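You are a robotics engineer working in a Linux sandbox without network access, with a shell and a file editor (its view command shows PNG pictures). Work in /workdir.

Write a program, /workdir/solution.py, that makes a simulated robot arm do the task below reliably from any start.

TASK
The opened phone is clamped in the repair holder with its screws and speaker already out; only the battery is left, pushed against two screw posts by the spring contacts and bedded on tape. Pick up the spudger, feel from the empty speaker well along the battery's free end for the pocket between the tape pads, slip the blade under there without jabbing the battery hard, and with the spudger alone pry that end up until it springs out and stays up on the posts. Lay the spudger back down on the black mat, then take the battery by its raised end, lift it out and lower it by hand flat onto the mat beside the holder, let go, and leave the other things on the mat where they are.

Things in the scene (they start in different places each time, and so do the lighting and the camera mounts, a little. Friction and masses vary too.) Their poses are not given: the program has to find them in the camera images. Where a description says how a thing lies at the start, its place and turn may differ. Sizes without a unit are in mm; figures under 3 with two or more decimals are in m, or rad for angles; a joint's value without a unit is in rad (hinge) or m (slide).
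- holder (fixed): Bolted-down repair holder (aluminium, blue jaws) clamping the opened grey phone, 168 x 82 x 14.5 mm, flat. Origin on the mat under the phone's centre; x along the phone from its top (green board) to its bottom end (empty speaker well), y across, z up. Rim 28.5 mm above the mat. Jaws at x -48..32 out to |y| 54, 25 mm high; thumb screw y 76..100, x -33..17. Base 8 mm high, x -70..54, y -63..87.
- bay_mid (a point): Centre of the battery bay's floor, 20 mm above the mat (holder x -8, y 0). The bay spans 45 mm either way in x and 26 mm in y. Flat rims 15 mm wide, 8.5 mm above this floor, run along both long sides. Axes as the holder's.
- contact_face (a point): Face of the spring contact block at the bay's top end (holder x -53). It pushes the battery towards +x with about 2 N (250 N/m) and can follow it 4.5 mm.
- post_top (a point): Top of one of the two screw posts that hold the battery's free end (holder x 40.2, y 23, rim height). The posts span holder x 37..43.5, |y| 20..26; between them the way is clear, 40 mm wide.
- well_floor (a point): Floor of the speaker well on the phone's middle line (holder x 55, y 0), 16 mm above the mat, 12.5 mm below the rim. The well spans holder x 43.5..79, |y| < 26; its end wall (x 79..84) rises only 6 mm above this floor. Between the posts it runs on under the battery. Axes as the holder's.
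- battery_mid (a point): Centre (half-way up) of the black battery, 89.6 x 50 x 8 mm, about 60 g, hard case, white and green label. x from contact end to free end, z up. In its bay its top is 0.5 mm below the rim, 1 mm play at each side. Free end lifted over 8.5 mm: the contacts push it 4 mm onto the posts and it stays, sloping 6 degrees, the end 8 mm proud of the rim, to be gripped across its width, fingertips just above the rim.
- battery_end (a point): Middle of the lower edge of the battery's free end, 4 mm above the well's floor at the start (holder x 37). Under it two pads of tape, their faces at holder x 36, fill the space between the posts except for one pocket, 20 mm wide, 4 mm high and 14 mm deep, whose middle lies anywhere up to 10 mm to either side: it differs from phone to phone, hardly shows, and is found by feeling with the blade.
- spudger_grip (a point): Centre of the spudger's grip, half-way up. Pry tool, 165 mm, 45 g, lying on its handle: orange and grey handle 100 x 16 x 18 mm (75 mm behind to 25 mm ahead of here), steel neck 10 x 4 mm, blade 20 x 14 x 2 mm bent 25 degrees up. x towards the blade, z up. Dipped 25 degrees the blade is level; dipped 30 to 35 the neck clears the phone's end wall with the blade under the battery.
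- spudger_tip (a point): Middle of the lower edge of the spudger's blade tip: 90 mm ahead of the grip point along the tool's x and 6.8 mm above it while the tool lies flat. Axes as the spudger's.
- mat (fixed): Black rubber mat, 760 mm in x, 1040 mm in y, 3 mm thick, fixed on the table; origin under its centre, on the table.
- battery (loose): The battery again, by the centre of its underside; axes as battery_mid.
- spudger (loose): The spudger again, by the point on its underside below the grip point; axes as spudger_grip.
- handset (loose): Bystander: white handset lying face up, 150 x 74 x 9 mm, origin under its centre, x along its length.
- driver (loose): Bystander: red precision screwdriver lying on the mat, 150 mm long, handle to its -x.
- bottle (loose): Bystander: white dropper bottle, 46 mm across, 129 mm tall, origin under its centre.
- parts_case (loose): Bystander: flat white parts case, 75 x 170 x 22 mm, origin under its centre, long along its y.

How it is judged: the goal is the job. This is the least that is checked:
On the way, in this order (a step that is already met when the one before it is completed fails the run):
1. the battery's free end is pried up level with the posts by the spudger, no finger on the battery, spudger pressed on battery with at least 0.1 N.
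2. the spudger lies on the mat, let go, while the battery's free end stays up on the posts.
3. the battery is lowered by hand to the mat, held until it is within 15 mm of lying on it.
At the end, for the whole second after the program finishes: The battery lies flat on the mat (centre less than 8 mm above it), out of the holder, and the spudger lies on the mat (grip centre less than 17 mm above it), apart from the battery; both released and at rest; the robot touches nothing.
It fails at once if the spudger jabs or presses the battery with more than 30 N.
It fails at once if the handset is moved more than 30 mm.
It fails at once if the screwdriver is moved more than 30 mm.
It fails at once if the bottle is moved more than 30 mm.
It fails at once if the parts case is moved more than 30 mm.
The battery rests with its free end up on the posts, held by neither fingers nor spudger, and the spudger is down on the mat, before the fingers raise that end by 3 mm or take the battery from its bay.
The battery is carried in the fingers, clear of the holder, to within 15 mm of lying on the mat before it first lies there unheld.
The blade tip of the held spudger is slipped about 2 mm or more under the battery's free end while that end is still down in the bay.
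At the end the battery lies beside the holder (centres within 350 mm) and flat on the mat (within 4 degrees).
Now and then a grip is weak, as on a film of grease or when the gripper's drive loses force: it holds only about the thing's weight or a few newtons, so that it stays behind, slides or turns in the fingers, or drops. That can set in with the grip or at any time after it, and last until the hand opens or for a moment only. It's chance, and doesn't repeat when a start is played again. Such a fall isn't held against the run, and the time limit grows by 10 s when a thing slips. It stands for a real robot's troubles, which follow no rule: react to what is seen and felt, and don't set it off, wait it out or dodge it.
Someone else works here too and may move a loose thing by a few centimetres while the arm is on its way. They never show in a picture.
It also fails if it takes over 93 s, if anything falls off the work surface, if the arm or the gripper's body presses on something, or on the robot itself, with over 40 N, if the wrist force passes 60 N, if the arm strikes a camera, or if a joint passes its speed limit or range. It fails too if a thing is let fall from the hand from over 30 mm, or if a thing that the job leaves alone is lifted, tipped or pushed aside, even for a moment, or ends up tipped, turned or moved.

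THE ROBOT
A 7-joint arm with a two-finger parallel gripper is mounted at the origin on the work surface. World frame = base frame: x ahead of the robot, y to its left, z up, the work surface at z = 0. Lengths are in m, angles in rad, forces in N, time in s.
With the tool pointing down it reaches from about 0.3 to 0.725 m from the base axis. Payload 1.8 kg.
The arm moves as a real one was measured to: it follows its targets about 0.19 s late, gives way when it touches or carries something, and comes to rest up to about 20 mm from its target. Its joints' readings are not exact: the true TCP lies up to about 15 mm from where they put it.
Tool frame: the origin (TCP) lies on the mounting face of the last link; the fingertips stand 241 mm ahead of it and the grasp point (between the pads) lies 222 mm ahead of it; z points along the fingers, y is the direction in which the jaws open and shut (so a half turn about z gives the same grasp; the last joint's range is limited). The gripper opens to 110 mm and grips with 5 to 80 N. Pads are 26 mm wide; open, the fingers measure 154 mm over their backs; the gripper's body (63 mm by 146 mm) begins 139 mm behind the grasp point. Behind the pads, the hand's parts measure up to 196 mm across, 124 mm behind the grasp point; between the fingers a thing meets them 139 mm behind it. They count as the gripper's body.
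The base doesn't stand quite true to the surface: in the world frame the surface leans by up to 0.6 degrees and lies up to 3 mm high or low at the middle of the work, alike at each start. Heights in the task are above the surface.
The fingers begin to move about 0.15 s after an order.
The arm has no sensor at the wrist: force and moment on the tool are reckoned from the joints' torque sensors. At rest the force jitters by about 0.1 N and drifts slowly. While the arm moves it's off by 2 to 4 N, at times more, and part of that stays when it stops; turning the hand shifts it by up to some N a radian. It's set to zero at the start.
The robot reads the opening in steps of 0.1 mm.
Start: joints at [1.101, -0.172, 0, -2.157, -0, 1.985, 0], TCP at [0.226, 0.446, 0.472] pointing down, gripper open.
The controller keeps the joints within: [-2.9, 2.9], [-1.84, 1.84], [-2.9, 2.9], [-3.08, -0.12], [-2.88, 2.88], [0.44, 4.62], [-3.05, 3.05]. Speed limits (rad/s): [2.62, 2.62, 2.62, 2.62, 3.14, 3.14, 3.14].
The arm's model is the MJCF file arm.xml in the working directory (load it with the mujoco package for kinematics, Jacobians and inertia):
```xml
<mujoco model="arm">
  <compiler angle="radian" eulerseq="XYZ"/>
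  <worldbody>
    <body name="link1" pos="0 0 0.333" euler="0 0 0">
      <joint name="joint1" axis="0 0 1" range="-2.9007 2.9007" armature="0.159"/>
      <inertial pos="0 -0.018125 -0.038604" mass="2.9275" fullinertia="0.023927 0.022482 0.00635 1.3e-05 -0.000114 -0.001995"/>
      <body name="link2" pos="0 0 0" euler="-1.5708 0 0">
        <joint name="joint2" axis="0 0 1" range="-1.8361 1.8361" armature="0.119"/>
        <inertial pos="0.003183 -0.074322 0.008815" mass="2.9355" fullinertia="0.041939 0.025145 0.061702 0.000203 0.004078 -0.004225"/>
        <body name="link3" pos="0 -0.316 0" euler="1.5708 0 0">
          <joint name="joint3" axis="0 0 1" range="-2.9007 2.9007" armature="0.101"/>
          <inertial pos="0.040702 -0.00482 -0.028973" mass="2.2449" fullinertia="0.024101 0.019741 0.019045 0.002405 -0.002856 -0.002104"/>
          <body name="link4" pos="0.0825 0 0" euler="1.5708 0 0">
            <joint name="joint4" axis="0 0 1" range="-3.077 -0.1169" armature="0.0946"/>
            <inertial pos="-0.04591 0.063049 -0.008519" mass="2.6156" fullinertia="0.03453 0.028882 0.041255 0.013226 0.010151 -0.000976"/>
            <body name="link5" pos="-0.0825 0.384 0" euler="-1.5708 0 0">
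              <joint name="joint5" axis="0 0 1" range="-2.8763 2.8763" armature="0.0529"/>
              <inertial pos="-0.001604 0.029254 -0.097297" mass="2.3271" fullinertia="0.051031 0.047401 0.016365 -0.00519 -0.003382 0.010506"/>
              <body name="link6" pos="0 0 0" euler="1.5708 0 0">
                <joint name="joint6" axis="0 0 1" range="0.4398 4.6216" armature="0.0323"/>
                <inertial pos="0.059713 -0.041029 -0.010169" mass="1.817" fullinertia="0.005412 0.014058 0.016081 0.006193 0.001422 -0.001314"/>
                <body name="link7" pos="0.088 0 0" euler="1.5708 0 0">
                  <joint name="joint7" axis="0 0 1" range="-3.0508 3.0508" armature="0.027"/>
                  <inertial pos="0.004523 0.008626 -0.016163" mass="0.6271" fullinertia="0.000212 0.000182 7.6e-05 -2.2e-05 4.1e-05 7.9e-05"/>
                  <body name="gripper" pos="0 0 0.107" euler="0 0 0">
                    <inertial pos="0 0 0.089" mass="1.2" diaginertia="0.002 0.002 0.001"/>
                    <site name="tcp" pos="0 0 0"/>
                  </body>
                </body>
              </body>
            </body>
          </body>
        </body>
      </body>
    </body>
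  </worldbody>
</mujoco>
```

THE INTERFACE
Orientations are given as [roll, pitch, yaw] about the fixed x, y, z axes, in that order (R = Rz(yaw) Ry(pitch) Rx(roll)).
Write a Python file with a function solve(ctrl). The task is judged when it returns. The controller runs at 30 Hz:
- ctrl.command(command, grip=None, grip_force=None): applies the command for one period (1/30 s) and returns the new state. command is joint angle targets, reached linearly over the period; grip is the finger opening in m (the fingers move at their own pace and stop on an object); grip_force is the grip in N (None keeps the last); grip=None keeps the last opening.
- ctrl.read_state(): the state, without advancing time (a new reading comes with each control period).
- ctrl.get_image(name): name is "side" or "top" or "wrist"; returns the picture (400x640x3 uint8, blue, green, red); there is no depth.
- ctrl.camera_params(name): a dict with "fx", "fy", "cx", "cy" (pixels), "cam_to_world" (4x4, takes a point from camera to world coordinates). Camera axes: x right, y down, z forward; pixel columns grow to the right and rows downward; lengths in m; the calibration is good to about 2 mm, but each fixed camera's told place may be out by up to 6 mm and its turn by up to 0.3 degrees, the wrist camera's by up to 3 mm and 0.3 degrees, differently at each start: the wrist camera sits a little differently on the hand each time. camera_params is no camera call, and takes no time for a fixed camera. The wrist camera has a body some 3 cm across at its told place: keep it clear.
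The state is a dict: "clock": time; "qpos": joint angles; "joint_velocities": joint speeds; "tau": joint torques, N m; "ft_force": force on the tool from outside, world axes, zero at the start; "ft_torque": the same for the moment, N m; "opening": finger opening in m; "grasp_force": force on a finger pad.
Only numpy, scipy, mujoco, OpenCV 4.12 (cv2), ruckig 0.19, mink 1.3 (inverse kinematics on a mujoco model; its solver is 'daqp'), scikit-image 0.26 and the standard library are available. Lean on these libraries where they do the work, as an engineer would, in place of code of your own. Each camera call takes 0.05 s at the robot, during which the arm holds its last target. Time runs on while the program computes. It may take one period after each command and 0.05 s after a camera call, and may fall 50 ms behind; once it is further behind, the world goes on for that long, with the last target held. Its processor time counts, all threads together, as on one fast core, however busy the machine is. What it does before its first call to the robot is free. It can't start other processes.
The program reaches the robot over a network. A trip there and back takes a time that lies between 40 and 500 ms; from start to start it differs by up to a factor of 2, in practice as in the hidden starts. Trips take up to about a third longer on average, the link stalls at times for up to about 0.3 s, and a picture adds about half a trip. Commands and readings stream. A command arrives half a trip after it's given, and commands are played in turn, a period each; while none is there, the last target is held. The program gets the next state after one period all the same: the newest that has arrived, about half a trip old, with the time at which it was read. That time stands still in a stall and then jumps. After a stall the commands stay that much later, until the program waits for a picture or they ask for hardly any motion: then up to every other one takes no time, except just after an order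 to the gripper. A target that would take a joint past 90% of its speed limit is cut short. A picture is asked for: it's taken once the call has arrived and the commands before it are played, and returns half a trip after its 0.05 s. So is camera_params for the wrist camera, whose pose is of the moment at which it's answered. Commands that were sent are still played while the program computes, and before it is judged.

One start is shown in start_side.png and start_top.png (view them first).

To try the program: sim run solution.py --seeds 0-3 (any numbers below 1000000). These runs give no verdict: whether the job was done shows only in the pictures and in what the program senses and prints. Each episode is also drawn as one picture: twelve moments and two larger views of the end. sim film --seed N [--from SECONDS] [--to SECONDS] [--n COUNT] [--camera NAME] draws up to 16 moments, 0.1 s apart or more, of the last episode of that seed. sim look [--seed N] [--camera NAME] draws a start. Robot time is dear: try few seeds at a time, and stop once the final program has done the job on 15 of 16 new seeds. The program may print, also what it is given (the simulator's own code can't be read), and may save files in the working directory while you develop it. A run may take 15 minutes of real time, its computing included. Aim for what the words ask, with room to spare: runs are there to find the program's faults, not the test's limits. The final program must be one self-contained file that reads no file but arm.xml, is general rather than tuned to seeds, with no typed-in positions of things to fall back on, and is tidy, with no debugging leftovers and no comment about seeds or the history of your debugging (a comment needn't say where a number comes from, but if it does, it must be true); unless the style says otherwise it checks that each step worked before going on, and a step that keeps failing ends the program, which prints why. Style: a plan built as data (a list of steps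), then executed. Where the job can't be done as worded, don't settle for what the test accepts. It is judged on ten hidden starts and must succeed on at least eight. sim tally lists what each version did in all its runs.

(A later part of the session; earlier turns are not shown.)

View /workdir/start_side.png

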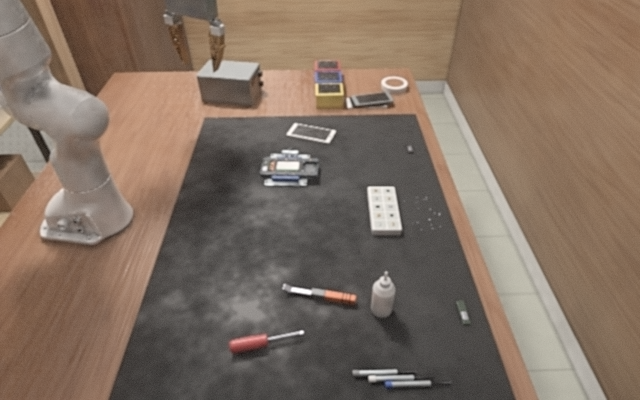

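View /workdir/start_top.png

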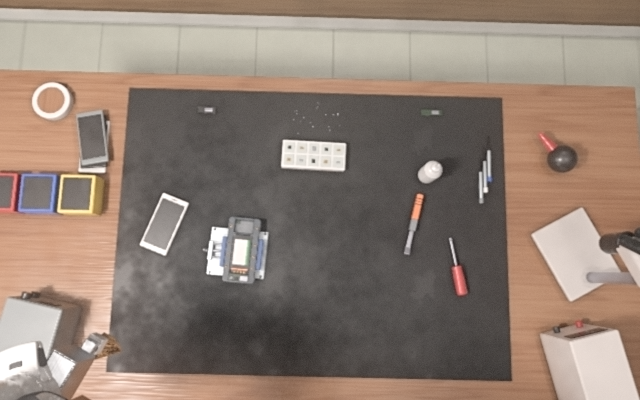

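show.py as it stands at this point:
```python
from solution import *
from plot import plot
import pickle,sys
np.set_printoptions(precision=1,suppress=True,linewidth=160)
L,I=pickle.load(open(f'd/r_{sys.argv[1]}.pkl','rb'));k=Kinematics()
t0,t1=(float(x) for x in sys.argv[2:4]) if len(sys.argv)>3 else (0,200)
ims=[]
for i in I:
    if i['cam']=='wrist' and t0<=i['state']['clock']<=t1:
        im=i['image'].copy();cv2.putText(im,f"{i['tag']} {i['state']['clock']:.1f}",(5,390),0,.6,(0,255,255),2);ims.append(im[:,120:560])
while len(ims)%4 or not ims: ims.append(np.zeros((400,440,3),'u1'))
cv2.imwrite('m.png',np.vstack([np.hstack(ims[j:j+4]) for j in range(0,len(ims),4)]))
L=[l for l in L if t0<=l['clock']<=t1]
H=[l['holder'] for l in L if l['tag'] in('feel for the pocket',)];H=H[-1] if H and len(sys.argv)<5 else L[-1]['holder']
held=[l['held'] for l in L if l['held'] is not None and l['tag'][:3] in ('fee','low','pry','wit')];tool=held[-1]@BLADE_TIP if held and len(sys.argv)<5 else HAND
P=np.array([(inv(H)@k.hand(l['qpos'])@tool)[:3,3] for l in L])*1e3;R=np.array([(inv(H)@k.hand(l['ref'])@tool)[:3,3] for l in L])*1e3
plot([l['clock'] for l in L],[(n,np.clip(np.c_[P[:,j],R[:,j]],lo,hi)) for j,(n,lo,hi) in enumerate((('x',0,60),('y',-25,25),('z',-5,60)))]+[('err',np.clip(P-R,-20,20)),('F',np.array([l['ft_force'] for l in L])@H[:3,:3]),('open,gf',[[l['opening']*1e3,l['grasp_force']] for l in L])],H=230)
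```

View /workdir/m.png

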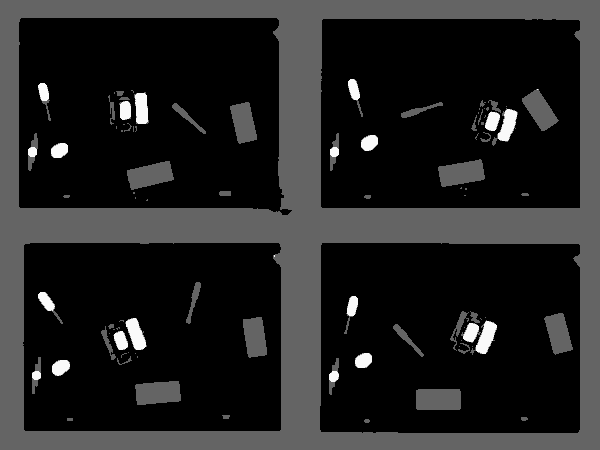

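```bash
cd /workdir; python show.py 0967 30 45 h; cp p.png p0.png; cp m.png m0.png; python show.py 1367 35 47 h;  sim film --seed 1 --from 32.4 --to 34.2 --n 6
```

View /workdir/p0.png

View /workdir/p.png

View /workdir/pics/film_13_2.png

```text
picture: /workdir/pics/part_0_1.png
```

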